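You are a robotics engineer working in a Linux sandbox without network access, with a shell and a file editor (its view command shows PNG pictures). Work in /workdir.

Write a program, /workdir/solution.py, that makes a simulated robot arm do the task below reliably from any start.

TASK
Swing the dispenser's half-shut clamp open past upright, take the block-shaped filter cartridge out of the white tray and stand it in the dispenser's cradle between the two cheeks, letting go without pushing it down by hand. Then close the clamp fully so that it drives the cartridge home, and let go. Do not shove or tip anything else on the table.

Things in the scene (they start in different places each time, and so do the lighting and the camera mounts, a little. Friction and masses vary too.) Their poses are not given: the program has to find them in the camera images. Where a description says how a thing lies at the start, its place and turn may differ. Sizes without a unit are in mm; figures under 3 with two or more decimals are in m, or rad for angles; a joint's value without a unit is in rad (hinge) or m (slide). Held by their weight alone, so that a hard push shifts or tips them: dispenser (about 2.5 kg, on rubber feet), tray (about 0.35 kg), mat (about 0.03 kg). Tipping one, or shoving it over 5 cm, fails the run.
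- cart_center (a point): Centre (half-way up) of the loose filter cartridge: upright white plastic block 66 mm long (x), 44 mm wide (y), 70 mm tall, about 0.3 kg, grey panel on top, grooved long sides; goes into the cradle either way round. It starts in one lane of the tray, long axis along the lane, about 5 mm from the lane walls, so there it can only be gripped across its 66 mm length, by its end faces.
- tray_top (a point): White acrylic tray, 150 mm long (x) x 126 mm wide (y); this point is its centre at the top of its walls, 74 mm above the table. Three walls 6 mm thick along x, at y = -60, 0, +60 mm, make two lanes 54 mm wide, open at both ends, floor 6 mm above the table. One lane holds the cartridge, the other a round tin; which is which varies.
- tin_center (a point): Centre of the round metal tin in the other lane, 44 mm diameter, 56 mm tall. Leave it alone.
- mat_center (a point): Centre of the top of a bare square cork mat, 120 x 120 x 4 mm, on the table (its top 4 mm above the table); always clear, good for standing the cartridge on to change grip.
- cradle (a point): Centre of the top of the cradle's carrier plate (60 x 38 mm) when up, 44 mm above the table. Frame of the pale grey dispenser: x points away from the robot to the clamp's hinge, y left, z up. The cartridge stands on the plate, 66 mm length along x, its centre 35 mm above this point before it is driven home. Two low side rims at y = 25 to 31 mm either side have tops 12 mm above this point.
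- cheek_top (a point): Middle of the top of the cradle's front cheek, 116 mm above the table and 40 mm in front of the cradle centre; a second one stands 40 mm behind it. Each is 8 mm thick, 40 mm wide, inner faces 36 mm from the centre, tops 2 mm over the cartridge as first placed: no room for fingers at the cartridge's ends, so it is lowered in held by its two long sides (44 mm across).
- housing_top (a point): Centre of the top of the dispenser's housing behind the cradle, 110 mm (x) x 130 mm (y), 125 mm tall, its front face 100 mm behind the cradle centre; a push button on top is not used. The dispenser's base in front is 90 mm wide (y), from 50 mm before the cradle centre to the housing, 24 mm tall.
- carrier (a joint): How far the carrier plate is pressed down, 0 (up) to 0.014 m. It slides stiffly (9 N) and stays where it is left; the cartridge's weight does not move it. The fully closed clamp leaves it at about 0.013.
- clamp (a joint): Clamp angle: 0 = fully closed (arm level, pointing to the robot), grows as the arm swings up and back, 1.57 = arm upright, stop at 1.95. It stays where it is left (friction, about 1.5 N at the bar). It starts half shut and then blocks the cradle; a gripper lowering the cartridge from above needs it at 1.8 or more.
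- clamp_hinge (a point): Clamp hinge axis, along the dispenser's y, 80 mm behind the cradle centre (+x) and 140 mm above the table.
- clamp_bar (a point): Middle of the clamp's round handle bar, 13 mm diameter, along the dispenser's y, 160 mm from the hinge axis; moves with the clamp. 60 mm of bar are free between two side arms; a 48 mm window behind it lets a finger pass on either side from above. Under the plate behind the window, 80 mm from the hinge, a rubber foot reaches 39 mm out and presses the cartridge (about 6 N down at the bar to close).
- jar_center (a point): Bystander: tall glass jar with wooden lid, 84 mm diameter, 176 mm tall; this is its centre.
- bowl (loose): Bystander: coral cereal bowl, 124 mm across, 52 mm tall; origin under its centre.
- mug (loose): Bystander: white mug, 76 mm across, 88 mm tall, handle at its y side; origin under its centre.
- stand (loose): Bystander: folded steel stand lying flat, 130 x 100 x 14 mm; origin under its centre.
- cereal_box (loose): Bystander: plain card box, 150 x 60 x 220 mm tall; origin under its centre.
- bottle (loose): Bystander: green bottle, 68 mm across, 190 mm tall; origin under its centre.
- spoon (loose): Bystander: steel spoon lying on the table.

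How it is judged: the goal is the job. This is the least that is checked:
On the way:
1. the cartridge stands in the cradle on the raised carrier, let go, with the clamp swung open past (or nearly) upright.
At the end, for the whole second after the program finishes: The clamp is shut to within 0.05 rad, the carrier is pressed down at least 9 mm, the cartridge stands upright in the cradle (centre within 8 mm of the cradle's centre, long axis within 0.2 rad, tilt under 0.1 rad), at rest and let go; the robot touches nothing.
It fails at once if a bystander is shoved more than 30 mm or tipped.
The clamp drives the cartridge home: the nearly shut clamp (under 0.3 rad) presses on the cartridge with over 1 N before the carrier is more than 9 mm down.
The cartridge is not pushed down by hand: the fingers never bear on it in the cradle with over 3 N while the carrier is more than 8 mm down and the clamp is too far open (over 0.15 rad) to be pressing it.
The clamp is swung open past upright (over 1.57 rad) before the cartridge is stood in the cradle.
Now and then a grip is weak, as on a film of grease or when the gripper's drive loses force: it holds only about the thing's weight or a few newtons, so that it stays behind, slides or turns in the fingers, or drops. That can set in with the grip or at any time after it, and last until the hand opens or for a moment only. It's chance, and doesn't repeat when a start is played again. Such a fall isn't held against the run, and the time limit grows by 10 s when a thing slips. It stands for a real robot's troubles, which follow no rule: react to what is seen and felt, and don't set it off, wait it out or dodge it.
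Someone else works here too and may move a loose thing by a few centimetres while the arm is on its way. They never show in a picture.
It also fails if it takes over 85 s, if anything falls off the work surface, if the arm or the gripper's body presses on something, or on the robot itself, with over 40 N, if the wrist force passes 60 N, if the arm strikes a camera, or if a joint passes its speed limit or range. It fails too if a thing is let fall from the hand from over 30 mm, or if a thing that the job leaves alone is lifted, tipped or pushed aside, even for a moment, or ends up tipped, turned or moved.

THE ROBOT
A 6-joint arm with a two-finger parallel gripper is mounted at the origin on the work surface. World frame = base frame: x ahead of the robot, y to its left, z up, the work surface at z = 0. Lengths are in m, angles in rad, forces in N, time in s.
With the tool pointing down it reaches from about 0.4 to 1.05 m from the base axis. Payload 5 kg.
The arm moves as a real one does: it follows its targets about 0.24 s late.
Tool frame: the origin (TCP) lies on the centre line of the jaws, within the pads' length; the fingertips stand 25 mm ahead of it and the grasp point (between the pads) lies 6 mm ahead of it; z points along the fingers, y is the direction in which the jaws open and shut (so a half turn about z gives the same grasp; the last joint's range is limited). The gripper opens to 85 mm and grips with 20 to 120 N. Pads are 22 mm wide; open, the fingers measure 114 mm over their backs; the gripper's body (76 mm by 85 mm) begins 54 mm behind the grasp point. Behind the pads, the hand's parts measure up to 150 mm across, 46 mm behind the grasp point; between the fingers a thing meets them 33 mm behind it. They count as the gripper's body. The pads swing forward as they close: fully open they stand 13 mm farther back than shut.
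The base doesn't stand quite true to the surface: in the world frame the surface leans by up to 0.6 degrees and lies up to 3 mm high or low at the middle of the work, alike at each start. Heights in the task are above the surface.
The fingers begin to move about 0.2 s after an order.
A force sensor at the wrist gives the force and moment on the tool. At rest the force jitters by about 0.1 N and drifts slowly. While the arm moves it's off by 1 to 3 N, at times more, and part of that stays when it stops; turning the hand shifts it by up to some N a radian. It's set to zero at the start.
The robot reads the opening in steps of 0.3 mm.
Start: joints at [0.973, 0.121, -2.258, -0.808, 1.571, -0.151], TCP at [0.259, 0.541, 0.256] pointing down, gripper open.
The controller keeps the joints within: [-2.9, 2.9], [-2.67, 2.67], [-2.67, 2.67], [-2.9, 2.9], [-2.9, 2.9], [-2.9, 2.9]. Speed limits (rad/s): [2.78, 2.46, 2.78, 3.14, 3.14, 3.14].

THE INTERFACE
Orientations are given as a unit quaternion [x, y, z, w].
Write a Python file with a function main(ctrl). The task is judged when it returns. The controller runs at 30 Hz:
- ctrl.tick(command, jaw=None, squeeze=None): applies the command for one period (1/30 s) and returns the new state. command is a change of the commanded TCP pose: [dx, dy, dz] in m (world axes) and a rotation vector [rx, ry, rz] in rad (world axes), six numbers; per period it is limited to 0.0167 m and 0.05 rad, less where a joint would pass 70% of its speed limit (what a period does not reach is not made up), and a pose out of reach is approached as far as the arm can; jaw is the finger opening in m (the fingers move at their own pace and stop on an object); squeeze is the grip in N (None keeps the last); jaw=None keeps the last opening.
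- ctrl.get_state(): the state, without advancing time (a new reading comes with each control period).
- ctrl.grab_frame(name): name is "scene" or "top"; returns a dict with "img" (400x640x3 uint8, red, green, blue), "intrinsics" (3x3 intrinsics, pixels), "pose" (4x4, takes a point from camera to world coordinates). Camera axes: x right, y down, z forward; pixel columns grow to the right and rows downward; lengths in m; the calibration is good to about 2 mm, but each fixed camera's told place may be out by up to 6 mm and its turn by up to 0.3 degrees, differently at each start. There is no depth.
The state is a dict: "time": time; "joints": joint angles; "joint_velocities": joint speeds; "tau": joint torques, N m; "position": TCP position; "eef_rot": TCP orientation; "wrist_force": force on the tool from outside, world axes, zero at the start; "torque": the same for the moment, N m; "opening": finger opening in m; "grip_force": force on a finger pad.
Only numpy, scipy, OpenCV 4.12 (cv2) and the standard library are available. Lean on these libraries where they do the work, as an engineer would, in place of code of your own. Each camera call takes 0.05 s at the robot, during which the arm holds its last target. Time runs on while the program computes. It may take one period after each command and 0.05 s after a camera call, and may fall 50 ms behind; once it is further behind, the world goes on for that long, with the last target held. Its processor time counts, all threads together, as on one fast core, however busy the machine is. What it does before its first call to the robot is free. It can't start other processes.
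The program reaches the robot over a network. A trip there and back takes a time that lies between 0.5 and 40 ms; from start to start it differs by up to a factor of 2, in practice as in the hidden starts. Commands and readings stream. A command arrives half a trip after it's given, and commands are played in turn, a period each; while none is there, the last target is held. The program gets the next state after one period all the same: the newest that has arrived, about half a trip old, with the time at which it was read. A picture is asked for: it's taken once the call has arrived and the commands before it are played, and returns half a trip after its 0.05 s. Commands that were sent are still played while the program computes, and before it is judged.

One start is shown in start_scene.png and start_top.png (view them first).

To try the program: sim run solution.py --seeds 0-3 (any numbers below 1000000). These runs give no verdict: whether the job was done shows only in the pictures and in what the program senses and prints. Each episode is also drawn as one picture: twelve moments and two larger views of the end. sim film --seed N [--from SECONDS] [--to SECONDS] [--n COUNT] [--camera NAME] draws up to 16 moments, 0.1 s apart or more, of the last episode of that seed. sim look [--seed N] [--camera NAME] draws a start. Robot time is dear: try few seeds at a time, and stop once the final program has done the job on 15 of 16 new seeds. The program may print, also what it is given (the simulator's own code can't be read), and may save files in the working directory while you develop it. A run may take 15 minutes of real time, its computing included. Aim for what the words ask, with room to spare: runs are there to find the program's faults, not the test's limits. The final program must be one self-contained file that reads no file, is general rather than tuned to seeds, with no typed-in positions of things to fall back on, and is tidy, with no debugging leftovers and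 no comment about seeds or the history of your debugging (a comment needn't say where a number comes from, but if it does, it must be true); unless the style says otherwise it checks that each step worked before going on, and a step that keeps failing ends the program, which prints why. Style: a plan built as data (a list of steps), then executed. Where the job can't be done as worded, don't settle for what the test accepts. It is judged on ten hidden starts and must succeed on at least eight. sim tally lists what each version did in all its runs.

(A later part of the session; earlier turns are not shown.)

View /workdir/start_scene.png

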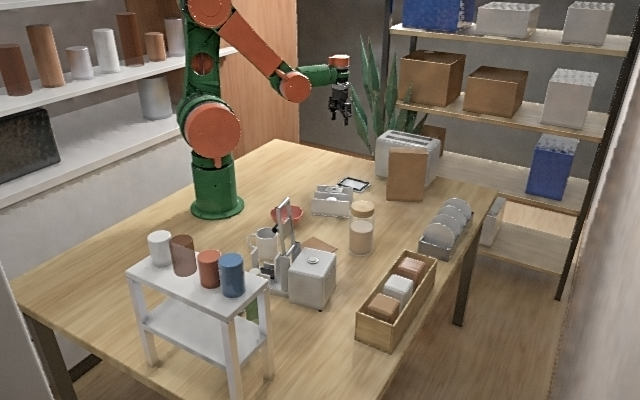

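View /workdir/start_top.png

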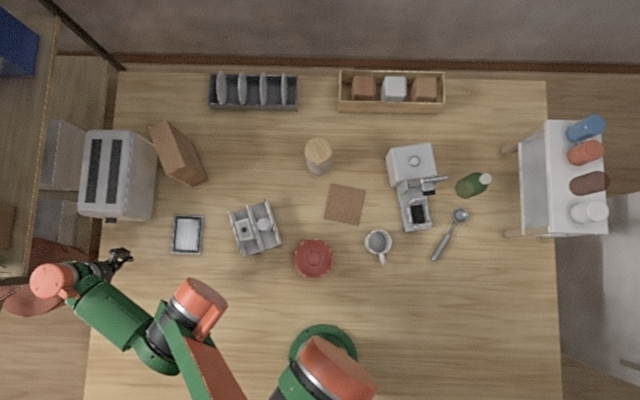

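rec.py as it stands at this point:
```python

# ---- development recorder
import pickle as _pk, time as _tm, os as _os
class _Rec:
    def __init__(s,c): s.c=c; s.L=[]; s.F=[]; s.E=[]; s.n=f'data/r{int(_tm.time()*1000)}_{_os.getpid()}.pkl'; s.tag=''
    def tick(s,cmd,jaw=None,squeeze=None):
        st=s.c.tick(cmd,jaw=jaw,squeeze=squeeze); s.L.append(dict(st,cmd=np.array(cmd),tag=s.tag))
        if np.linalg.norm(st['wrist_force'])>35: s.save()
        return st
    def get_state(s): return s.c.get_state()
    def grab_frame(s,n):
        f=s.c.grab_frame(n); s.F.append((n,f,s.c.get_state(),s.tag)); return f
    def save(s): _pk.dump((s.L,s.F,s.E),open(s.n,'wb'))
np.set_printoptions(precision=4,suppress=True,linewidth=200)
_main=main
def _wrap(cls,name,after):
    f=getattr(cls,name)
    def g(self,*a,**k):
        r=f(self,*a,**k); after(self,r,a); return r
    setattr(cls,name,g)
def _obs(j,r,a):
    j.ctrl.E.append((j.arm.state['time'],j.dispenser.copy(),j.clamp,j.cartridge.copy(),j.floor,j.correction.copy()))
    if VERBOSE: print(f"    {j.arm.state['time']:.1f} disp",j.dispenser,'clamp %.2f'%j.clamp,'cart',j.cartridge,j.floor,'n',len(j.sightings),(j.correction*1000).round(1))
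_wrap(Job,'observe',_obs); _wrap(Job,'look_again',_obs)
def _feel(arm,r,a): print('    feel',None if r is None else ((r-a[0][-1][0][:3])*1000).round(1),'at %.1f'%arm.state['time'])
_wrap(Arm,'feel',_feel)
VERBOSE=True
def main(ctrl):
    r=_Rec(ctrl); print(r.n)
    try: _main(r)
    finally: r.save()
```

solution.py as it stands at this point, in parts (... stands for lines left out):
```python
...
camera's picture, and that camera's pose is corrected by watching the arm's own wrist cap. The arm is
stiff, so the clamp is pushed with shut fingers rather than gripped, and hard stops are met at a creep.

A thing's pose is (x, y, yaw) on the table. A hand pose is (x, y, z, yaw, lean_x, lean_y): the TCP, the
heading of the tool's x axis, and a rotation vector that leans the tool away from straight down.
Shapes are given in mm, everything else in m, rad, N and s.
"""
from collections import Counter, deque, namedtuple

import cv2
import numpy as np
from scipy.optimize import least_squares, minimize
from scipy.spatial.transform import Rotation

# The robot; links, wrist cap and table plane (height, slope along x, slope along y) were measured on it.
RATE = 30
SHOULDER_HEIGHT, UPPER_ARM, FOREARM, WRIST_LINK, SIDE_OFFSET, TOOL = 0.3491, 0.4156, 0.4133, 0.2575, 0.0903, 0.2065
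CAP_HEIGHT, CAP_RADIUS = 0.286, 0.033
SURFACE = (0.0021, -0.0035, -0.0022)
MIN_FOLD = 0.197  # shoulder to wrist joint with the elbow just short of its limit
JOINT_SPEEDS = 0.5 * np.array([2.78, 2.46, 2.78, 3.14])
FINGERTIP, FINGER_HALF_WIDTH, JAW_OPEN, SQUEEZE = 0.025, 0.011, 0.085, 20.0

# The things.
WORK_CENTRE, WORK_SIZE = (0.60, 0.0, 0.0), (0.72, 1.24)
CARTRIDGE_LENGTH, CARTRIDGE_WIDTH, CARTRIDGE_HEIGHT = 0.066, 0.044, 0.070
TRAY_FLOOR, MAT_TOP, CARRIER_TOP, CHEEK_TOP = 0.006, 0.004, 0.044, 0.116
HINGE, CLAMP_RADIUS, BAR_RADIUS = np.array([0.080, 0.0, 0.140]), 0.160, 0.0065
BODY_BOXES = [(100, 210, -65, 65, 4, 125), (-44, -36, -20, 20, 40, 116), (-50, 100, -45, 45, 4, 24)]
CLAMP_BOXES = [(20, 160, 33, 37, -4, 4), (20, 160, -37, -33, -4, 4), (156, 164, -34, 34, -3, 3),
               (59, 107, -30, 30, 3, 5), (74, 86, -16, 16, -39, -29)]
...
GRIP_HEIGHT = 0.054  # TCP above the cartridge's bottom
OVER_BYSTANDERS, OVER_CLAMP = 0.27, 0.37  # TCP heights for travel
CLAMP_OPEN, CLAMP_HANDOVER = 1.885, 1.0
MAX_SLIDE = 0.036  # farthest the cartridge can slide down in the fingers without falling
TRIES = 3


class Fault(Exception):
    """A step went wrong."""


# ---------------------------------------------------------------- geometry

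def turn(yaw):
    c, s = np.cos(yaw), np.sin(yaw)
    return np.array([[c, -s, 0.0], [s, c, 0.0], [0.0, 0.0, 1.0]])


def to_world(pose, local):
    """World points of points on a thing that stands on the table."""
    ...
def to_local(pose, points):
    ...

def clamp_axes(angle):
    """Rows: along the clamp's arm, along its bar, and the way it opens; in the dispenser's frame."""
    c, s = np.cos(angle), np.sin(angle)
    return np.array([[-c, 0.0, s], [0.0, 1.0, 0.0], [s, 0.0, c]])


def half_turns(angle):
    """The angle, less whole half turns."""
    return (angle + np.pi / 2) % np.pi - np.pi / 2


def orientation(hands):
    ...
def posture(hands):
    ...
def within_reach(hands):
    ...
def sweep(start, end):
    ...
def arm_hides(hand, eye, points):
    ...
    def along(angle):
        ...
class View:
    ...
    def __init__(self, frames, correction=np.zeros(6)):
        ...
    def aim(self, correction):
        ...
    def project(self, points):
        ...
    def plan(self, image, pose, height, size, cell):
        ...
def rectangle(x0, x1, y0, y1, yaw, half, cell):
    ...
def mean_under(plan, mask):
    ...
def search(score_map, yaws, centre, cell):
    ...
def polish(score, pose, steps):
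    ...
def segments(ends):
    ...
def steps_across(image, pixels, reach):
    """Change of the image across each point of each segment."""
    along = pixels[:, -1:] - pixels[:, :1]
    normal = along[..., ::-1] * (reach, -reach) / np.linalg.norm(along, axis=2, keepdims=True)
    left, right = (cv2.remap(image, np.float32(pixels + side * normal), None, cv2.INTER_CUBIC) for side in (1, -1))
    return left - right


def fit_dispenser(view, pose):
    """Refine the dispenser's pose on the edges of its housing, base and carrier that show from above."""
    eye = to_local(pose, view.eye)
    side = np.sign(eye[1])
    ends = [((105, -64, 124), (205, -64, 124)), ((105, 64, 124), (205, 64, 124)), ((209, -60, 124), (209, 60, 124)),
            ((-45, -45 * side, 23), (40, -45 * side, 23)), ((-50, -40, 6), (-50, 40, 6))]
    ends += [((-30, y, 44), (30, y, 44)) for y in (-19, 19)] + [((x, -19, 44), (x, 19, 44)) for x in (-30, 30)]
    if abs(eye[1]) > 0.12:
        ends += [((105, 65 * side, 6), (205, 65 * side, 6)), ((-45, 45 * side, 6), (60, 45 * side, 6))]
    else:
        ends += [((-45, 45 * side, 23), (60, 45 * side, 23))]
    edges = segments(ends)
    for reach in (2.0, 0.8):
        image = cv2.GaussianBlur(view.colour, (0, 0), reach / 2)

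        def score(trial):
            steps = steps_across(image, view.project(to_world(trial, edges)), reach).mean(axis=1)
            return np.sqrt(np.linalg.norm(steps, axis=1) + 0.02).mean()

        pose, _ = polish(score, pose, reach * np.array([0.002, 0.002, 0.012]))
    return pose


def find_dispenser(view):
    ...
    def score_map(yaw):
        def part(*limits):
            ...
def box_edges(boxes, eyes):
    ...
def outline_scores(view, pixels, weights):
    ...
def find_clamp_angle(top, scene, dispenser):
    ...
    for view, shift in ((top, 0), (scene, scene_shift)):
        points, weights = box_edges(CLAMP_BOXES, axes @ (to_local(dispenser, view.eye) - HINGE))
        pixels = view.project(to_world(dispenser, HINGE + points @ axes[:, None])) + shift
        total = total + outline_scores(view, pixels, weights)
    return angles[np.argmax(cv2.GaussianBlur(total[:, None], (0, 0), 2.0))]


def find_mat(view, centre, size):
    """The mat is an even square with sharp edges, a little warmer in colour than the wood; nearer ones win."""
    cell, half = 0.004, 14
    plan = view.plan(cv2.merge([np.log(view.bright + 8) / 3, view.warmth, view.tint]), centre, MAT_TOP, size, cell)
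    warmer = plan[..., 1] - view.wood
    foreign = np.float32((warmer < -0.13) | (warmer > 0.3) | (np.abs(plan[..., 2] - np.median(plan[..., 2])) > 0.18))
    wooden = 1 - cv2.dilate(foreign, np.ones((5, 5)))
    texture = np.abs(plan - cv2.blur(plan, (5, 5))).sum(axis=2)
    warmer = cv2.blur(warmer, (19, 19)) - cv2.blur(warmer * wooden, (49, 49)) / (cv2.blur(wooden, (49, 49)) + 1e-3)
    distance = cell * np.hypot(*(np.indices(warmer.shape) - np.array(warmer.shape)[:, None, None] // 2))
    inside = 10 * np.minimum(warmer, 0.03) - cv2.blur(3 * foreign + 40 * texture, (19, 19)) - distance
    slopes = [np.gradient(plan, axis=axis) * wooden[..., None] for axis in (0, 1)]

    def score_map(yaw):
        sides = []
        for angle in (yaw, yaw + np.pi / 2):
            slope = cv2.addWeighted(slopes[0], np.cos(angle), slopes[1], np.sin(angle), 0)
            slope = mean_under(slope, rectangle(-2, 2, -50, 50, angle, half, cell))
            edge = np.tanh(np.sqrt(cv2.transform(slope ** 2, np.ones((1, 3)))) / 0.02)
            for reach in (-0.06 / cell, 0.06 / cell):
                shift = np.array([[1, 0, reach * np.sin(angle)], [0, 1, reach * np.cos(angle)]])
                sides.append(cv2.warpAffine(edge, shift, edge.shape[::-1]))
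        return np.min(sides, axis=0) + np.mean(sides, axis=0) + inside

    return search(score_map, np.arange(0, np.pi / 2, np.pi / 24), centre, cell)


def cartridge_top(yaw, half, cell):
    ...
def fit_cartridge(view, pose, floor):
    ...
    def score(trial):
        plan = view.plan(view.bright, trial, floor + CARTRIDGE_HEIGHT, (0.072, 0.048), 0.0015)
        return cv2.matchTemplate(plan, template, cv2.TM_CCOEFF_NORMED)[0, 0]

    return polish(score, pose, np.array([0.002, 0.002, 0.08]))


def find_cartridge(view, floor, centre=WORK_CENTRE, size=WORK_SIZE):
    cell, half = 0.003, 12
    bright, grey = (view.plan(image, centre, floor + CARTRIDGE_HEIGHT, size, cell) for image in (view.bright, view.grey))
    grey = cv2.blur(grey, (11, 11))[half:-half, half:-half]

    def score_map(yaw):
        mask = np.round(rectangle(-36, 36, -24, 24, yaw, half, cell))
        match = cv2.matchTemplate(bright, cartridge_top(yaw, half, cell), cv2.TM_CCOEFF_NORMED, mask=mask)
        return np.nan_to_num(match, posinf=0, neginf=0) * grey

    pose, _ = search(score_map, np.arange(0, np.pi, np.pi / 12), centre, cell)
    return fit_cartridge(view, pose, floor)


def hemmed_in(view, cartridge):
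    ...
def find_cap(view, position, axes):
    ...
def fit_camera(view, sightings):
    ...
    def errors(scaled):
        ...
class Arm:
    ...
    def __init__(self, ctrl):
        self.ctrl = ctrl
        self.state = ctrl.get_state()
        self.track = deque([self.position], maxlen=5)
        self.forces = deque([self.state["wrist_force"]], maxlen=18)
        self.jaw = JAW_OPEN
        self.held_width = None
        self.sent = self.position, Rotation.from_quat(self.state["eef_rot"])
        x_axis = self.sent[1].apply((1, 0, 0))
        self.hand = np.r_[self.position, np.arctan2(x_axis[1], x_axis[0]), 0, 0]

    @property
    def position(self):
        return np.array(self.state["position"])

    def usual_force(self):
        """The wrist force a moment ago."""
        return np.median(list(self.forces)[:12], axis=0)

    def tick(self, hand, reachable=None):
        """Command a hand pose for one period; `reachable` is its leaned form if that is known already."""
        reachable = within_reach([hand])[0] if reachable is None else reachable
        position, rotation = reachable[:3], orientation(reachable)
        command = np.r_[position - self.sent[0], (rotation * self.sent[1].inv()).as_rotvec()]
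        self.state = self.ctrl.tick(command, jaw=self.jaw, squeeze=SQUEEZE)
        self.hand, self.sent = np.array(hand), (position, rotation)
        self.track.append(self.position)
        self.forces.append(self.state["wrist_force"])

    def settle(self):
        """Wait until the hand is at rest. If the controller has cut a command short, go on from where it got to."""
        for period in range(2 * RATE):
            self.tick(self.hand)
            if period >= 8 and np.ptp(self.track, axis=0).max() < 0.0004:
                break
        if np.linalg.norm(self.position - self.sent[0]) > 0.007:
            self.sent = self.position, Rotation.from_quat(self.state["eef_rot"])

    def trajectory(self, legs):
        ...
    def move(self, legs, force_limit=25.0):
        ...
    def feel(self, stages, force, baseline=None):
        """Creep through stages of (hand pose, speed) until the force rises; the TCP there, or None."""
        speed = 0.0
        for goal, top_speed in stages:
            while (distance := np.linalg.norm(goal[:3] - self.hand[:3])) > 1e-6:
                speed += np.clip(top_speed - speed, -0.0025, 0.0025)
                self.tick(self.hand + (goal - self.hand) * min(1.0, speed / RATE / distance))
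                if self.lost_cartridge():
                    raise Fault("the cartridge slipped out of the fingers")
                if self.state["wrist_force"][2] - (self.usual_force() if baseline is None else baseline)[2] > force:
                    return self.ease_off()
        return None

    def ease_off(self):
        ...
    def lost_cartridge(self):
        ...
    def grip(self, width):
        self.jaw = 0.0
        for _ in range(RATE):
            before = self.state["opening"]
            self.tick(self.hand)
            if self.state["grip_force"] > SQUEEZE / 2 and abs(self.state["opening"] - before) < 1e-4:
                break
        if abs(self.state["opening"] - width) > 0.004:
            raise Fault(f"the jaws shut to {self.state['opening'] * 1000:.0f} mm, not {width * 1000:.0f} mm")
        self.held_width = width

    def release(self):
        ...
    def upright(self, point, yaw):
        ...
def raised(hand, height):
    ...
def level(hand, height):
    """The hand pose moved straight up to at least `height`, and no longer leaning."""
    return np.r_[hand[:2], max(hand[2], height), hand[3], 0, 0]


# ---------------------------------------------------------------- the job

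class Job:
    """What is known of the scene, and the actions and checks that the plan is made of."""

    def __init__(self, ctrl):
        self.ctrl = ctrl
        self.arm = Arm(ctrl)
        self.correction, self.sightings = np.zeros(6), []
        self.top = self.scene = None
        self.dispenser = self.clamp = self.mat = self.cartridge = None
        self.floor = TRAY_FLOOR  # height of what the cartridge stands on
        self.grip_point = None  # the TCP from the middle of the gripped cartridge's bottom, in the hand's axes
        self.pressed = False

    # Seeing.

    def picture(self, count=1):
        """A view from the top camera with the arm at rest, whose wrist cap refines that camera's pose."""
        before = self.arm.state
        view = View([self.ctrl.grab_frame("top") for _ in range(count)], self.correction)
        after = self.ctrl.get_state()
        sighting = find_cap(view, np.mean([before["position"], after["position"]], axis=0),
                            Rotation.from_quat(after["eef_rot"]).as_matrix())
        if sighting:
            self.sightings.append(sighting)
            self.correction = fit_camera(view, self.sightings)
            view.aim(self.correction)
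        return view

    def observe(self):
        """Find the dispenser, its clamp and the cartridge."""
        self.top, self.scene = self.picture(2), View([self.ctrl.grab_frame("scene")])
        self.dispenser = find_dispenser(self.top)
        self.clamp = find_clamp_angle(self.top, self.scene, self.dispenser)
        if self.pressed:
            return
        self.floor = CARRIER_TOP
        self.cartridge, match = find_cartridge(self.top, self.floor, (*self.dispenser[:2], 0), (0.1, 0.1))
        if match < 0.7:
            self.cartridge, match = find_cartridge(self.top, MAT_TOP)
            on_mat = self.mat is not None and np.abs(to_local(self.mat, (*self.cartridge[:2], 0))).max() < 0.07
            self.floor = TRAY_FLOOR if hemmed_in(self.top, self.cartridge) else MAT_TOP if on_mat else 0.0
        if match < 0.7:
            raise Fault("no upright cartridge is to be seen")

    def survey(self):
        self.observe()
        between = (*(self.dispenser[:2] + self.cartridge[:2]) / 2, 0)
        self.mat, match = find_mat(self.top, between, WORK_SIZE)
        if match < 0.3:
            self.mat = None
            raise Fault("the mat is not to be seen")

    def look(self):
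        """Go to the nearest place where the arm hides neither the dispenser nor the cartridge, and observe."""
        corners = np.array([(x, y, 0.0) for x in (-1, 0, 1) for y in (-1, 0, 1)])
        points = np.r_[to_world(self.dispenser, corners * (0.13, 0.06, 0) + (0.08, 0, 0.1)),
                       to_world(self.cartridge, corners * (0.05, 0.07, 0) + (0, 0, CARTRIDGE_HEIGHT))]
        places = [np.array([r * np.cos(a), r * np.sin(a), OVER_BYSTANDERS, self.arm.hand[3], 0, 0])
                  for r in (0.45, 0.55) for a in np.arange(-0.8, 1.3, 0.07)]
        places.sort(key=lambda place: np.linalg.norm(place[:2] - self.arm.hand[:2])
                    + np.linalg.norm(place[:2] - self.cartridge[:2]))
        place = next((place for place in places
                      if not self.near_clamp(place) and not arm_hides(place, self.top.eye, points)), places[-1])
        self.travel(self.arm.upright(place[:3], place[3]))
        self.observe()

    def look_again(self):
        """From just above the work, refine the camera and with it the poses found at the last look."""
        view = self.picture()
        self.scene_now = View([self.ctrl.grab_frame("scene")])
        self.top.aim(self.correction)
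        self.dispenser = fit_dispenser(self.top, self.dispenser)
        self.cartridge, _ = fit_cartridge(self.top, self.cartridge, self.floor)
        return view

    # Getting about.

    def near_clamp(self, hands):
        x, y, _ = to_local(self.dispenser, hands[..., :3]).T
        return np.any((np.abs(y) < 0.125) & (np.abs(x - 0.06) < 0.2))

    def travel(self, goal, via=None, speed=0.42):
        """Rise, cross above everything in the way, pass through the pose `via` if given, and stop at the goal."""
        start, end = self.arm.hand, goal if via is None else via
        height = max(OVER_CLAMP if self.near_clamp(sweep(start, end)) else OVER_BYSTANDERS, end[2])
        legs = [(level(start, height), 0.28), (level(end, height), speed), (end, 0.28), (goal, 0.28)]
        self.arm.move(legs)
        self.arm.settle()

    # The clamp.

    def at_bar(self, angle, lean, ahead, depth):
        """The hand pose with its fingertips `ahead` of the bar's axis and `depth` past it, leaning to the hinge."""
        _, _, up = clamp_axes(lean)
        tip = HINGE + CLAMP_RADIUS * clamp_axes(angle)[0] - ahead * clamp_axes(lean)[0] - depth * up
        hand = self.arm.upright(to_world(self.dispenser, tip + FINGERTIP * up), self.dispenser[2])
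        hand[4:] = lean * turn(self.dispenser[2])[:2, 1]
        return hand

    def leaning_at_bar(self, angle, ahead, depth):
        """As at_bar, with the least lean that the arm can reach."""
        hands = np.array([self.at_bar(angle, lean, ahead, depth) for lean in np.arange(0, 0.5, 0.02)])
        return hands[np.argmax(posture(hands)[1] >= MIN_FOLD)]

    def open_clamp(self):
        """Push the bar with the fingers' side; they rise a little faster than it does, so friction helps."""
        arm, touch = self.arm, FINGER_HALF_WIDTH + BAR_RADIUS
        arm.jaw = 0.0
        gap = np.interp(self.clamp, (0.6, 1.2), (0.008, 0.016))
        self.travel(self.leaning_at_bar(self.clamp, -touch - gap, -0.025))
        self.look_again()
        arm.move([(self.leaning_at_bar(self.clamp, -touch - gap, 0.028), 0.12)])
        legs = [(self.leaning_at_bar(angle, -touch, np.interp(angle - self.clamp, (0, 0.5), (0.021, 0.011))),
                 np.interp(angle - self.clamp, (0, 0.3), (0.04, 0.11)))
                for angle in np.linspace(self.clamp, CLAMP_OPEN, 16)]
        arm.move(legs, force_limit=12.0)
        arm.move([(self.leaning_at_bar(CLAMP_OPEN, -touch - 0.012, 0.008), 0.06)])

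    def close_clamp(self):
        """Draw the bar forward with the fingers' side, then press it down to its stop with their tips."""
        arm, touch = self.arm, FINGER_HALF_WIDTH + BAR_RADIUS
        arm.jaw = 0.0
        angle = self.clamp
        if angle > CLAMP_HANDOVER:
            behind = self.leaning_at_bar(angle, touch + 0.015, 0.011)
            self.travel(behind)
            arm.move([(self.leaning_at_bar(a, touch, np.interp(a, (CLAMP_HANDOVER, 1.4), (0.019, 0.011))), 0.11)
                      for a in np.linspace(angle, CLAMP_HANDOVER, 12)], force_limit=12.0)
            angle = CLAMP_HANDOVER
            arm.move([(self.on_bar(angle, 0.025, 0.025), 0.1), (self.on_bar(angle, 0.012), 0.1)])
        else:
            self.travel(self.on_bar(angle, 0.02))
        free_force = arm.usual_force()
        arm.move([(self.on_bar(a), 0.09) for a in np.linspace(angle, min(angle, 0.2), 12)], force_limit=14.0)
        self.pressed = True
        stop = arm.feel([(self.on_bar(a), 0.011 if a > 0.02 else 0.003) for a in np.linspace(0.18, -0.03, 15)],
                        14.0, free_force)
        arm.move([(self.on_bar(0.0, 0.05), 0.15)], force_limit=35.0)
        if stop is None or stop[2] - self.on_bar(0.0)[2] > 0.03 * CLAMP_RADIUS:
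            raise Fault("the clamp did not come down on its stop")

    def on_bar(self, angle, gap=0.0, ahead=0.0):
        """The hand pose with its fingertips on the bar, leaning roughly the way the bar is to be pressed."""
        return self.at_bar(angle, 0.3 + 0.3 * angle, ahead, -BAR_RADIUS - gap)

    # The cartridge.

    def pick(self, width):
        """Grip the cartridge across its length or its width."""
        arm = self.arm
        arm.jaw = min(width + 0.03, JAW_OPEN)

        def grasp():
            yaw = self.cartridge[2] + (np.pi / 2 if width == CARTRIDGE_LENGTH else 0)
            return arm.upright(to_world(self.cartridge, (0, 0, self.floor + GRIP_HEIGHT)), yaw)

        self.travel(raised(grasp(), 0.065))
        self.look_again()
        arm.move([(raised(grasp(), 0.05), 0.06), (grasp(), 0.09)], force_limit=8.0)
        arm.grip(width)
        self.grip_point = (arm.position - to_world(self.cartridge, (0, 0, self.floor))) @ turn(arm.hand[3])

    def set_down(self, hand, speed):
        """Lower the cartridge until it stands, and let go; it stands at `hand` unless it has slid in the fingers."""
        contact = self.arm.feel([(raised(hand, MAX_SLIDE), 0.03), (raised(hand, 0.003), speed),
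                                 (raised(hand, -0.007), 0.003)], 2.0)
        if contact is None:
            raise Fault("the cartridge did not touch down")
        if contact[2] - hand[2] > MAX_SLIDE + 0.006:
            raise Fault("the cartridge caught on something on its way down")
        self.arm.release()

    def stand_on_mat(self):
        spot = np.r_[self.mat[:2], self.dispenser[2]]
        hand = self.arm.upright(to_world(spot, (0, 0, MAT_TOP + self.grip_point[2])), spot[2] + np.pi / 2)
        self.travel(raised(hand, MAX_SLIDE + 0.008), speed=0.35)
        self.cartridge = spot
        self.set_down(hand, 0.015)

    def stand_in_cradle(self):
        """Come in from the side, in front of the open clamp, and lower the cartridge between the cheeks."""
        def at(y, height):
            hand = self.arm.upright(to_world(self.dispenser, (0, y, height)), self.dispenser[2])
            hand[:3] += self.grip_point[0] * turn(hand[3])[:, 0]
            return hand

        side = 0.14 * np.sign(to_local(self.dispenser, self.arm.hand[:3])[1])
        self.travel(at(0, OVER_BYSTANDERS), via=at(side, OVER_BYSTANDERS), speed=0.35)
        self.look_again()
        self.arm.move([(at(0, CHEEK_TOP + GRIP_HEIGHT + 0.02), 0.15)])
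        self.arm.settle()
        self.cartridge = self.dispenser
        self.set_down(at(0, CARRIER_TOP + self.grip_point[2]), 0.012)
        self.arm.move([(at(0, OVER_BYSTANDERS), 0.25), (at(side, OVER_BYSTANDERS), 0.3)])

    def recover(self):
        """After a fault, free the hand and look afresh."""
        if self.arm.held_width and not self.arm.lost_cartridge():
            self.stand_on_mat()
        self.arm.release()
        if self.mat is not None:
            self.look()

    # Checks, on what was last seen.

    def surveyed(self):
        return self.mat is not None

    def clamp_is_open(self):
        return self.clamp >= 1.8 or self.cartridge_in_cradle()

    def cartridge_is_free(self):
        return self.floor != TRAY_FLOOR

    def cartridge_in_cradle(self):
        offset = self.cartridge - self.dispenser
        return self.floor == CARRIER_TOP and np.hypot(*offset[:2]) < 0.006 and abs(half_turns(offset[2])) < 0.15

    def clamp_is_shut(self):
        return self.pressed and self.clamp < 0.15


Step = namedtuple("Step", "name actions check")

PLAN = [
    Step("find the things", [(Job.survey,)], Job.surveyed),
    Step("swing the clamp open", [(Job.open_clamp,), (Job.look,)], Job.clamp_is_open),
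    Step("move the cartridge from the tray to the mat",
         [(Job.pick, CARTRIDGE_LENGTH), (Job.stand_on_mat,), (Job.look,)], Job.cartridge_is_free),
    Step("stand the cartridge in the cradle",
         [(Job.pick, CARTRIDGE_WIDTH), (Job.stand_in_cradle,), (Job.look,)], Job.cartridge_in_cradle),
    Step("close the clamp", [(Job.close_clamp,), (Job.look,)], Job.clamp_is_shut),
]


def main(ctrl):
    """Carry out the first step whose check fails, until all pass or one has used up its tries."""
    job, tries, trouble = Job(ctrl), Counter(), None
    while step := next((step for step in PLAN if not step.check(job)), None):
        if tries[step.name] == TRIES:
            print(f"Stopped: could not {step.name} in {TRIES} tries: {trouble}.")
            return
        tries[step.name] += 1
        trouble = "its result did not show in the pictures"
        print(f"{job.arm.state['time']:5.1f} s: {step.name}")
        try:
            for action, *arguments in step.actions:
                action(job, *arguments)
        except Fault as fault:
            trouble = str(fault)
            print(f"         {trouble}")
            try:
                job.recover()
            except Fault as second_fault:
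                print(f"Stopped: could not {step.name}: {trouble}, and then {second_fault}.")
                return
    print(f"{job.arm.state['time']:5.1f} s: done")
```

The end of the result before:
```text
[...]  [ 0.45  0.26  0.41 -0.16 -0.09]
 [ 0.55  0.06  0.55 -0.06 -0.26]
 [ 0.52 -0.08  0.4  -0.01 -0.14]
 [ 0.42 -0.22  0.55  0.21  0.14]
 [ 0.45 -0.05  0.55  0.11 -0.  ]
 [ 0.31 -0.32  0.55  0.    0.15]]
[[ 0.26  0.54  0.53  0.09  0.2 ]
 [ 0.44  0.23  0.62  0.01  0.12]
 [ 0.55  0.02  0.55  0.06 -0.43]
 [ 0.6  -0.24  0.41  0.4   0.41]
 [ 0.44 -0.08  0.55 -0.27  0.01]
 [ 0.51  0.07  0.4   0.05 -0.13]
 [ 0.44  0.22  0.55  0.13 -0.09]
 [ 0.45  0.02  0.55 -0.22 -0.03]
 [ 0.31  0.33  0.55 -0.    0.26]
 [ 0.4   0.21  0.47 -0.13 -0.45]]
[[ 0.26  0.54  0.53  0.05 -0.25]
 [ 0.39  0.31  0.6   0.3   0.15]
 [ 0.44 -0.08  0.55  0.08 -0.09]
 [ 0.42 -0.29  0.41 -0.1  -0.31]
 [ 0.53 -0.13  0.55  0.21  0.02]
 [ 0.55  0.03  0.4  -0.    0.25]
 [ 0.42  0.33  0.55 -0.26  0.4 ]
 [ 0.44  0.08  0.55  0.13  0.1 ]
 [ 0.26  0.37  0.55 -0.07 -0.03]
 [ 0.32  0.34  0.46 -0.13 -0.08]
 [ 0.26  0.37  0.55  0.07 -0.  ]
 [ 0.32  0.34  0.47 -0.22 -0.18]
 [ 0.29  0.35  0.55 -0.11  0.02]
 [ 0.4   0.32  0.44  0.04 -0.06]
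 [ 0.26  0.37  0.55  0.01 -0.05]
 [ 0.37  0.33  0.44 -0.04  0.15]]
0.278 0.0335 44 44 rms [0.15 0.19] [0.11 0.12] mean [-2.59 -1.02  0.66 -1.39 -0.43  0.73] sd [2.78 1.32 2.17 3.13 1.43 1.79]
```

```bash
cd /workdir; python3 - <<'E'
s=open('solution.py').read()
def rep(a,b):
    global s
    assert s.count(a)==1,(a,s.count(a)); s=s.replace(a,b)
def between(a,b,new):
    global s
    i=s.index(a);j=s.index(b,i);s=s[:i]+new+s[j:]
rep("0.286, 0.033","0.277, 0.0335")
rep("FINGERTIP, FINGER_HALF_WIDTH, JAW_OPEN, SQUEEZE = 0.025, 0.011, 0.085, 20.0",
"FINGERTIP, OPEN_FINGERTIP, FORCE_SENSOR = 0.025, 0.012, -0.175  # along the tool, from the TCP\nFINGER_HALF_WIDTH, JAW_OPEN, SQUEEZE = 0.011, 0.085, 20.0")
rep('''    """A step went wrong."""
''','''    """A step went wrong."""


class Moved(Fault):
    """The dispenser is no longer where it was seen."""
''')
rep('''def half_turns(''','''def corners(*limits):
    """The corners of the box with limits x0, x1, y0, y1, z0, z1."""
    return np.array(list(product(*np.reshape(limits, (3, 2))))) / 1000


def half_turns(''')
rep("from collections import Counter, deque, namedtuple\n","from collections import Counter, deque, namedtuple\nfrom itertools import product\n")
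rep('''def fit_dispenser(view, pose):
    """Refine the dispenser's pose on the edges of its housing, base and carrier that show from above."""''',
'''def fit_dispenser(view, pose, clamp=None, loaded=True):
    """Refine the dispenser's pose on those edges of housing, base and carrier that show from above."""''')
rep('''    edges = segments(ends)
''','''    edges = segments(ends)

    covers = [corners(-44, 44 if loaded else -36, -22, 22, CARRIER_TOP * 1000, CHEEK_TOP * 1000)]
    if clamp is not None:
        covers.append(HINGE + np.r_[corners(0, 166, -38, 38, -6, 6), corners(*CLAMP_BOXES[-1])] @ clamp_axes(clamp))
    hulls = [cv2.convexHull(np.float32(view.project(to_world(pose, cover)))) for cover in covers]
    shows = np.array([[all(cv2.pointPolygonTest(hull, pixel, True) < -1.5 for hull in hulls) for pixel in edge]
                      for edge in view.project(to_world(pose, edges))])
    shares = (shows / np.maximum(shows.sum(axis=1, keepdims=True), 1))[..., None]

''')
rep('''reach).mean(axis=1)
            return np.sqrt(np.linalg.norm(steps, axis=1) + 0.02).mean()''','''reach)
            return np.sqrt(np.linalg.norm((steps * shares).sum(axis=1), axis=1) + 0.02) @ shows.mean(axis=1)''')
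rep('''def find_mat(''','''def housing_shift(before, after, dispenser):
    """By how many pixels the top of the dispenser's housing has shifted between two views of one camera."""
    reach = 16
    hull = np.int32(cv2.convexHull(np.float32(before.project(to_world(dispenser, corners(96, 218, -73, 73, 112, 132))))))
    x, y, w, h = cv2.boundingRect(hull)
    mask = cv2.fillConvexPoly(np.zeros((h, w), np.float32), hull - (x, y), 1.0)
    old, new = (cv2.getRectSubPix(view.bright, (w + 2 * reach, h + 2 * reach), (x + (w - 1) / 2, y + (h - 1) / 2))
                for view in (before, after))
    old, new = (np.tanh((image - cv2.GaussianBlur(image, (0, 0), 2.0)) / 10) for image in (old, new))
    mask *= cv2.dilate(before.grey, np.ones((3, 3)))[y:y + h, x:x + w]
    match = cv2.matchTemplate(new, old[reach:-reach, reach:-reach] * mask, cv2.TM_CCORR)
    return np.hypot(*(np.array(cv2.minMaxLoc(match)[3]) - reach))


def find_mat(''')
between("        self.forces = deque","        self.jaw = JAW","        self.wrenches = deque([self.wrench], maxlen=18)\n")
between("    def usual_force","    def tick",'''    @property
    def wrench(self):
        return np.r_[self.state["wrist_force"], self.state["torque"]]

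    def usual_force(self):
        """The wrist force a moment ago."""
        return np.median(list(self.wrenches)[:12], axis=0)[:3]

    def latest_wrench(self):
        return np.mean(list(self.wrenches)[-7:], axis=0)

''')
rep('self.forces.append(self.state["wrist_force"])','self.wrenches.append(self.wrench)')
rep('''    def settle(self):''','''    def wait(self, seconds):
        for _ in range(round(seconds * RATE)):
            self.tick(self.hand)

    def settle(self):''')
rep('''            if period >= 8 and np.ptp(self.track, axis=0).max() < 0.0004:''','''            if period >= 7 and np.ptp(self.track, axis=0).max() < 0.001:''')
between("        speed = 0.0\n","                self.tick(self.hand + (goal",'''        speed, acceleration = 0.0, 0.08
        for (goal, top_speed), (_, next_speed) in zip(stages, stages[1:] + stages[-1:]):
            while (distance := np.linalg.norm(goal[:3] - self.hand[:3])) > 1e-6:
                speed = min(speed + acceleration / RATE, top_speed, np.sqrt(next_speed ** 2 + 2 * acceleration * distance))
''')
rep('''        self.held_width = width
''','''        if self.state["grip_force"] < SQUEEZE / 2:
            raise Fault("the grip is weak")
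        self.held_width = width
''')
between("class Job:","def main(",'''class Job:
    """What is known of the scene, and the actions and checks that the plan is made of."""

    def __init__(self, ctrl):
        self.ctrl = ctrl
        self.arm = Arm(ctrl)
        self.correction, self.sightings = np.zeros(6), []
        self.top = self.scene = None  # the views of the last look
        self.dispenser = self.clamp = self.mat = self.cartridge = None
        self.floor = TRAY_FLOOR  # height of what the cartridge stands on
        self.grip_point = None  # the TCP from the middle of the gripped cartridge's bottom, in the hand's axes
        self.seated = self.pressed = False

    # Seeing.

    def picture(self, count=1):
        """A view from the top camera with the arm at rest, whose wrist cap refines that camera's pose."""
        before = self.arm.state
        view = View([self.ctrl.grab_frame("top") for _ in range(count)], self.correction)
        after = self.ctrl.get_state()
        sighting = find_cap(view, np.mean([before["position"], after["position"]], axis=0),
                            Rotation.from_quat(after["eef_rot"]).as_matrix())
        if sighting:
            self.sightings.append(sighting)
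            self.correction = fit_camera(view, self.sightings)
            view.aim(self.correction)
        return view

    def observe(self):
        """Find the dispenser and its clamp, and the cartridge unless it is in the hand or under the clamp."""
        self.top, self.scene = self.picture(2), View([self.ctrl.grab_frame("scene")])
        self.dispenser = find_dispenser(self.top)
        self.clamp = find_clamp_angle(self.top, self.scene, self.dispenser)
        if not self.arm.held_width and not (self.seated and self.clamp < np.pi / 2):
            self.locate_cartridge()
        self.dispenser = fit_dispenser(self.top, self.dispenser, self.clamp, self.floor == CARRIER_TOP)

    def locate_cartridge(self):
        self.seated = False
        pose, match = find_cartridge(self.top, CARRIER_TOP, (*self.dispenser[:2], 0), (0.11, 0.11))
        if match > 0.7:
            offset = pose - self.dispenser
            self.cartridge, self.floor = pose, CARRIER_TOP
            self.seated = np.hypot(*offset[:2]) < 0.007 and abs(half_turns(offset[2])) < 0.15
            return
        if self.cartridge is not None:
            pose, match = find_cartridge(self.top, MAT_TOP, (*self.cartridge[:2], 0), (0.18, 0.18))
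        if match < 0.7:
            pose, match = find_cartridge(self.top, MAT_TOP, WORK_CENTRE, WORK_SIZE)
        if match < 0.7:
            raise Fault("no upright cartridge is to be seen")
        on_mat = self.mat is not None and np.abs(to_local(self.mat, (*pose[:2], 0))).max() < 0.07
        self.cartridge, self.floor = pose, TRAY_FLOOR if hemmed_in(self.top, pose) else MAT_TOP if on_mat else 0.0

    def survey(self):
        self.observe()
        mat, match = find_mat(self.top, (*(self.dispenser[:2] + self.cartridge[:2]) / 2, 0), (0.64, 0.9))
        if match < 0.3:
            raise Fault("the mat is not to be seen")
        self.mat = mat

    def look(self):
        """Go to the nearest place where the arm hides neither the dispenser nor the cartridge, and observe."""
        grid = np.array([(x, y, 0.0) for x in (-1, 0, 1) for y in (-1, 0, 1)])
        subject = self.dispenser if self.arm.held_width else self.cartridge
        points = np.r_[to_world(self.dispenser, grid * (0.14, 0.075, 0) + (0.08, 0, 0.1)),
                       to_world(subject, grid * (0.05, 0.07, 0) + (0, 0, CARTRIDGE_HEIGHT))]
        places = [np.array([r * np.cos(a), r * np.sin(a), OVER_BYSTANDERS, self.arm.hand[3], 0, 0])
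                  for r in (0.47, 0.55) for a in np.arange(-0.8, 1.3, 0.07)]
        places.sort(key=lambda place: np.linalg.norm(place[:2] - self.arm.hand[:2])
                    + np.linalg.norm(place[:2] - subject[:2]))
        place = next((place for place in places
                      if not self.near_clamp(place) and not arm_hides(place, self.top.eye, points)), places[-1])
        self.travel(self.arm.upright(place[:3], place[3]))
        self.observe()

    def refine(self):
        """With the hand close to its work, refine the camera's pose and with it the poses of the last look."""
        view = self.picture()
        self.top.aim(self.correction)
        self.dispenser = fit_dispenser(self.top, self.dispenser, self.clamp, self.floor == CARRIER_TOP)
        if not self.arm.held_width:
            self.cartridge, _ = fit_cartridge(self.top, self.cartridge, self.floor)
        return view

    def confirm_dispenser(self):
        """The arm hides the dispenser from above by now, but the scene camera shows whether it has been moved."""
        if housing_shift(self.scene, View([self.ctrl.grab_frame("scene")]), self.dispenser) > 1.2:
            raise Moved("the dispenser has been moved")

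    # Getting about.

    def near_clamp(self, hands):
        x, y, _ = to_local(self.dispenser, hands[..., :3]).T
        return np.any((np.abs(y) < 0.125) & (np.abs(x - 0.06) < 0.2))

    def travel(self, *stops, speed=0.42):
        """Rise, cross above everything in the way, come down on the first pose and go on through the others."""
        start, end = self.arm.hand, stops[0]
        height = max(OVER_CLAMP if self.near_clamp(sweep(start, end)) else OVER_BYSTANDERS, end[2])
        self.arm.move([(level(start, height), 0.28), (level(end, height), speed)] + [(stop, 0.28) for stop in stops])
        self.arm.settle()

    # The clamp.

    def at_bar(self, angle, lean, behind, depth):
        """The hand pose, leaning to the hinge, with its axis `behind` the bar's and its fingertips `depth` past it."""
        forward, _, up = clamp_axes(lean)
        tip = HINGE + CLAMP_RADIUS * clamp_axes(angle)[0] - behind * forward - depth * up
        hand = self.arm.upright(to_world(self.dispenser, tip + FINGERTIP * up), self.dispenser[2])
        hand[4:] = lean * turn(self.dispenser[2])[:2, 1]
        return hand

    def beside_bar(self, angle, side, gap, depth):
        """The hand pose with the fingers' side before (-1) or behind (+1) the bar, leaning only for reach."""
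        behind = side * (FINGER_HALF_WIDTH + BAR_RADIUS + gap)
        hands = np.array([self.at_bar(angle, lean, behind, depth) for lean in np.arange(0, 0.6, 0.02)])
        return hands[np.argmax(posture(hands)[1] >= MIN_FOLD)]

    def on_bar(self, angle, gap=0.0, behind=0.0):
        """The hand pose with its fingertips on the bar, leaning roughly the way the bar is to be pressed."""
        return self.at_bar(angle, 0.3 + 0.3 * angle, behind, -BAR_RADIUS - gap)

    def approach_bar(self, side, gap, depth):
        """Come down well clear of the bar and close in on it level, the way in which it yields."""
        self.arm.jaw = 0.0
        self.travel(self.beside_bar(self.clamp, side, 0.04, depth))
        self.refine()
        self.confirm_dispenser()
        self.arm.move([(self.beside_bar(self.clamp, side, gap, depth), 0.1)], force_limit=12.0)
        self.arm.wait(0.2)
        self.confirm_dispenser()

    def open_clamp(self):
        """Push the bar with the fingers' side. While it is low they rise faster than it, so that friction helps."""
        low = np.interp(self.clamp, (0.9, 1.3), (1, 0))
        self.approach_bar(-1, np.interp(self.clamp, (0.6, 1.2), (0.006, 0.012)), 0.012 + 0.020 * low)
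        self.arm.move([(self.beside_bar(self.clamp + swing, -1, 0, 0.010 + 0.013 * low * np.exp(-swing / 0.25)),
                        np.interp(swing, (0, 0.25), (0.07 - 0.04 * low, 0.12)))
                       for swing in np.linspace(0, CLAMP_OPEN - self.clamp, 20)], force_limit=18.0)
        self.arm.move([(self.beside_bar(CLAMP_OPEN, -1, 0.012, 0.004), 0.1)])

    def close_clamp(self):
        """Draw the bar forward with the fingers' side, then press it down to its stop with their tips."""
        arm, angle = self.arm, min(self.clamp, CLAMP_HANDOVER)
        if self.clamp > CLAMP_HANDOVER:
            self.approach_bar(1, 0.012, 0.011)
            arm.move([(self.beside_bar(a, 1, 0, np.interp(a, (CLAMP_HANDOVER, 1.4), (0.019, 0.011))), 0.12)
                      for a in np.linspace(self.clamp, CLAMP_HANDOVER, 12)], force_limit=15.0)
            arm.move([(self.on_bar(angle, 0.025, 0.025), 0.12), (self.on_bar(angle, 0.012), 0.12)])
        else:
            arm.jaw = 0.0
            self.travel(self.on_bar(angle, 0.02))
        self.confirm_dispenser()
        free_force = arm.usual_force()
        arm.move([(self.on_bar(a), 0.1) for a in np.linspace(angle, min(angle, 0.19), 12)], force_limit=15.0)
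        stop = arm.feel([(self.on_bar(a), 0.013 if a > 0.015 else 0.003) for a in np.arange(0.18, -0.04, -0.02)],
                        12.0, free_force)
        arm.move([(self.on_bar(0.0, 0.04), 0.15)], force_limit=35.0)
        self.pressed = stop is not None and stop[2] - self.on_bar(0.0)[2] < 0.03 * CLAMP_RADIUS
        if not self.pressed:
            raise Fault("the clamp did not come down on its stop")

    # The cartridge.

    def pick(self, width):
        """Grip the cartridge across its length or its width, lift it a little, and weigh it."""
        arm = self.arm
        arm.jaw = JAW_OPEN

        def at(height):
            yaw = self.cartridge[2] + (np.pi / 2 if width == CARTRIDGE_LENGTH else 0)
            return arm.upright(to_world(self.cartridge, (0, 0, self.floor + height)), yaw)

        grazing = CARTRIDGE_HEIGHT + OPEN_FINGERTIP
        dip = 0.05 * np.linalg.norm(within_reach([at(grazing)])[0, 4:])  # of the lower finger if the hand leans
        self.travel(at(grazing + dip + 0.012))
        view = self.refine()
        if width == CARTRIDGE_LENGTH:
            mat, match = find_mat(view, (*self.mat[:2], 0), (0.3, 0.3))
            self.mat = mat if match > 1.0 else self.mat
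        if arm.feel([(at(grazing + dip + 0.002), 0.025), (at(grazing - 0.005), 0.005)], 3.0) is not None:
            raise Fault("a finger came down on something")
        arm.move([(at(GRIP_HEIGHT), 0.07)], force_limit=8.0)
        arm.wait(0.1)
        empty = arm.latest_wrench()
        arm.grip(width)
        self.grip_point = (arm.position - to_world(self.cartridge, (0, 0, self.floor))) @ turn(arm.hand[3])

        arm.move([(at(GRIP_HEIGHT + 0.012), 0.1)])
        arm.wait(0.1)
        load = arm.latest_wrench() - empty
        tool = Rotation.from_quat(arm.state["eef_rot"]).as_matrix()
        weight = -load[2]
        self.imbalance = imbalance = (np.array([load[4], -load[3], 0]) / max(weight, 1.0) + FORCE_SENSOR * tool[:, 2] * (1, 1, 0)) @ tool[:, 0]
        self.weight = weight
        if weight < 1.5 or abs(imbalance) > 0.009:
            arm.feel([(at(GRIP_HEIGHT + 0.002), 0.012), (at(GRIP_HEIGHT - 0.001), 0.004)], 2.0)
            arm.release()
            raise Fault("the cartridge stayed behind" if weight < 1.5 else "the cartridge was gripped off its middle")
        self.floor = MAT_TOP

    def set_down(self, hand, first_stages=()):
        """Lower the cartridge until it stands, and let go; it stands at `hand` unless it has slid in the fingers."""
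        contact = self.arm.feel([*first_stages, (raised(hand, MAX_SLIDE), 0.035), (raised(hand, 0.002), 0.016),
                                 (raised(hand, -0.012), 0.003)], 2.0)
        if contact is None:
            raise Fault("the cartridge did not touch down")
        if contact[2] - hand[2] > MAX_SLIDE + 0.006:
            raise Fault("the cartridge caught on something on its way down")
        self.arm.release()

    def stand_on_mat(self):
        """The cartridge is stood square to the dispenser, so that a camera error cancels between here and there."""
        spot = np.r_[self.mat[:2], self.dispenser[2]]
        yaw = spot[2] + (np.pi / 2 if self.arm.held_width == CARTRIDGE_LENGTH else 0)
        hand = self.arm.upright(to_world(spot, (0, 0, MAT_TOP + self.grip_point[2])), yaw)
        self.travel(raised(hand, MAX_SLIDE + 0.004), speed=0.35)
        self.cartridge = spot
        self.set_down(hand)

    def stand_in_cradle(self):
        """Come in from the side, in front of the open clamp, and lower the cartridge between the cheeks."""
        def at(y, height):
            hand = self.arm.upright(to_world(self.dispenser, (0, y, height + self.grip_point[2])), self.dispenser[2])
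            hand[:3] += self.grip_point[0] * turn(hand[3])[:, 0]
            return hand

        side, clear = 0.14 * np.sign(to_local(self.dispenser, self.arm.hand[:3])[1]), OVER_BYSTANDERS - GRIP_HEIGHT
        self.travel(at(side, clear), at(0, clear), speed=0.35)
        self.confirm_dispenser()
        self.arm.move([(at(0, CHEEK_TOP + 0.010), 0.15)])
        self.arm.settle()
        self.refine()
        self.confirm_dispenser()
        self.cartridge = self.dispenser
        self.set_down(at(0, CARRIER_TOP), [(at(0, CHEEK_TOP + 0.005), 0.02), (at(0, CHEEK_TOP - 0.002), 0.012)])
        self.arm.move([(at(0, clear), 0.25), (at(side, clear), 0.3)])

    def recover(self, fault):
        """Put the cartridge down if its place in the hand is in doubt, and look afresh."""
        arm = self.arm
        if arm.lost_cartridge():
            self.cartridge = np.r_[arm.position[:2], arm.hand[3]]
            arm.release()
        elif not arm.held_width:
            arm.release()
        elif not isinstance(fault, Moved):
            self.stand_on_mat()
        if self.surveyed():
            self.look()

    # Checks, on what was last seen and felt.

    def surveyed(self):
        return self.mat is not None

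    def clamp_is_open(self):
        return self.clamp >= 1.8 or self.seated

    def out_of_tray(self):
        return self.floor != TRAY_FLOOR

    def ends_let_go(self):
        return self.arm.held_width != CARTRIDGE_LENGTH

    def held_by_sides(self):
        return self.arm.held_width == CARTRIDGE_WIDTH or self.seated

    def in_cradle(self):
        return self.seated

    def clamp_is_shut(self):
        return self.pressed and self.clamp < 0.25


Step = namedtuple("Step", "name actions check")

PLAN = [
    Step("find the things", [(Job.survey,)], Job.surveyed),
    Step("swing the clamp open", [(Job.open_clamp,), (Job.look,)], Job.clamp_is_open),
    Step("lift the cartridge from the tray by its ends", [(Job.pick, CARTRIDGE_LENGTH)], Job.out_of_tray),
    Step("stand it on the mat", [(Job.stand_on_mat,), (Job.look,)], Job.ends_let_go),
    Step("lift it by its long sides", [(Job.pick, CARTRIDGE_WIDTH)], Job.held_by_sides),
    Step("stand it in the cradle", [(Job.stand_in_cradle,), (Job.look,)], Job.in_cradle),
    Step("close the clamp", [(Job.close_clamp,), (Job.look,)], Job.clamp_is_shut),
]


''')
rep("job.recover()","job.recover(fault)")
rep("def find_cartridge(view, floor, centre=WORK_CENTRE, size=WORK_SIZE)","def find_cartridge(view, floor, centre, size)")
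open('solution.py','w').write(s)
r=open('rec.py').read()
r=r.replace("_wrap(Job,'look_again',_obs)","_wrap(Job,'refine',lambda j,r,a:j.ctrl.E.append((j.arm.state['time'],j.dispenser.copy(),j.clamp,j.cartridge.copy(),j.floor,j.correction.copy(),'refine')))\n_wrap(Job,'pick',lambda j,r,a:print('    grip',(j.grip_point*1000).round(1),'w %.1f imb %.1f'%(j.weight,j.imbalance*1000)))")
open('rec.py','w').write(r)
E
cat > t6.py <<'E'
import pickle,glob,sys
from solution import *
np.set_printoptions(precision=1,suppress=True,linewidth=200)
for fn in sorted(glob.glob('data/r*'))[int(sys.argv[1]):]:
    L,F,E=pickle.load(open(fn,'rb'));print(fn);c=E[min(6,len(E)-1)][5];p0=None;ref=None
    for e in E:
        fr=[f for n,f,s,_ in F if n=='top' and -.01<=s['time']-e[0]<.25]
        sc=[f for n,f,s,_ in F if n=='scene' and -.01<=s['time']-e[0]<.4]
        if len(fr)==2:
            v=View(fr,c);w=View(sc[:1]);p=find_dispenser(v);a=find_clamp_angle(v,w,p);q=fit_dispenser(v,p,a,e[4]>.04);p0=q if p0 is None else p0;ref=w
            print('  %.1f'%e[0],(p-p0)*1000,(q-p0)*1000,'%.2f %.2f'%(a,find_clamp_angle(v,w,q)))
        elif sc: print('     shift',housing_shift(ref,View(sc[:1]),q))
E
python3 t6.py -4
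```

```text
data/r1799223322919_10175.pkl
  0.0 [-0.3 -1.2  8.2] [0. 0. 0.] 0.64 0.62
     shift 0.0
  10.2 [-0.4 -1.1  7.8] [ 0.   0.1 -0.3] 0.74 0.73
     shift 0.0
  20.0 [-0.3 -0.9  3.9] [ -0.4  -0.  -16.4] 1.88 1.89
     shift 0.0
  35.1 [-0.1 -1.   7.4] [-0.6 -0.2 -0.6] 1.89 1.88
     shift 0.0
     shift 0.0
data/r1799223322931_10172.pkl
  0.0 [-0.2 -0.1  0.7] [0. 0. 0.] 1.35 1.35
     shift 0.0
  10.9 [-0.4 -0.1 -0.9] [-0.   0.1  0.3] 1.88 1.88
     shift 0.0
  26.6 [-0.5 -0.1 -8.4] [-0.1 -0.  -8.7] 1.82 1.86
     shift 0.0
     shift 0.0
  45.7 [-0.4  0.2 -0.9] [-0.2  0.3 -1.3] 1.85 1.85
  63.1 [-0.9  0.1  2.6] [-0.5 -0.1  4.2] 0.11 0.12
data/r1799223322969_10177.pkl
  0.0 [-0.3 -0.1 -0.6] [0. 0. 0.] 1.35 1.34
     shift 0.0
  9.7 [-0.2  0.6 19.3] [-0.1 -0.1  3. ] 1.90 1.91
     shift 0.0
  25.2 [-0.7  0.8 16.5] [-0.2 -0.4  7.7] 1.90 1.90
     shift 0.0
     shift 0.0
  44.4 [-0.4 -0.3 23.5] [-0.6 -0.5  4.8] 1.90 1.90
  61.7 [-1.2  0.4 -2.7] [-0.3  0.4 -4.4] 0.02 0.02
     shift 0.0
data/r1799223322976_10176.pkl
  0.0 [-0.5  0.9 -5.2] [0. 0. 0.] 0.94 0.95
     shift 0.0
  10.4 [-13.4  24.1 -13.7] [-11.6  20.   14.9] 1.95 1.94
     shift 0.0
  26.1 [-13.1  23.5 -10.8] [-12.  20.  13.] 1.95 1.95
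     shift 0.0
     shift 0.0
  45.1 [-13.2  23.7 -12.6] [-13.8  23.8  -7.2] 1.95 1.96
  62.4 [-13.6  23.8 -11.3] [-12.8  24.2 -15.5] -0.00 -0.04
     shift 0.0
  70.4 [-11.1  23.9 -10.9] [-11.3  23.4  -9.1] 0.02 0.03
     shift 0.0
  81.2 [ -3.7  24.9 -19.9] [ -8.8  24.9 -14.9] 1.89 1.91
     shift 0.0
  89.4 [ -5.   23.9 -12. ] [-8.4 24.1 -7.9] 1.90 1.92
     shift 0.0
```

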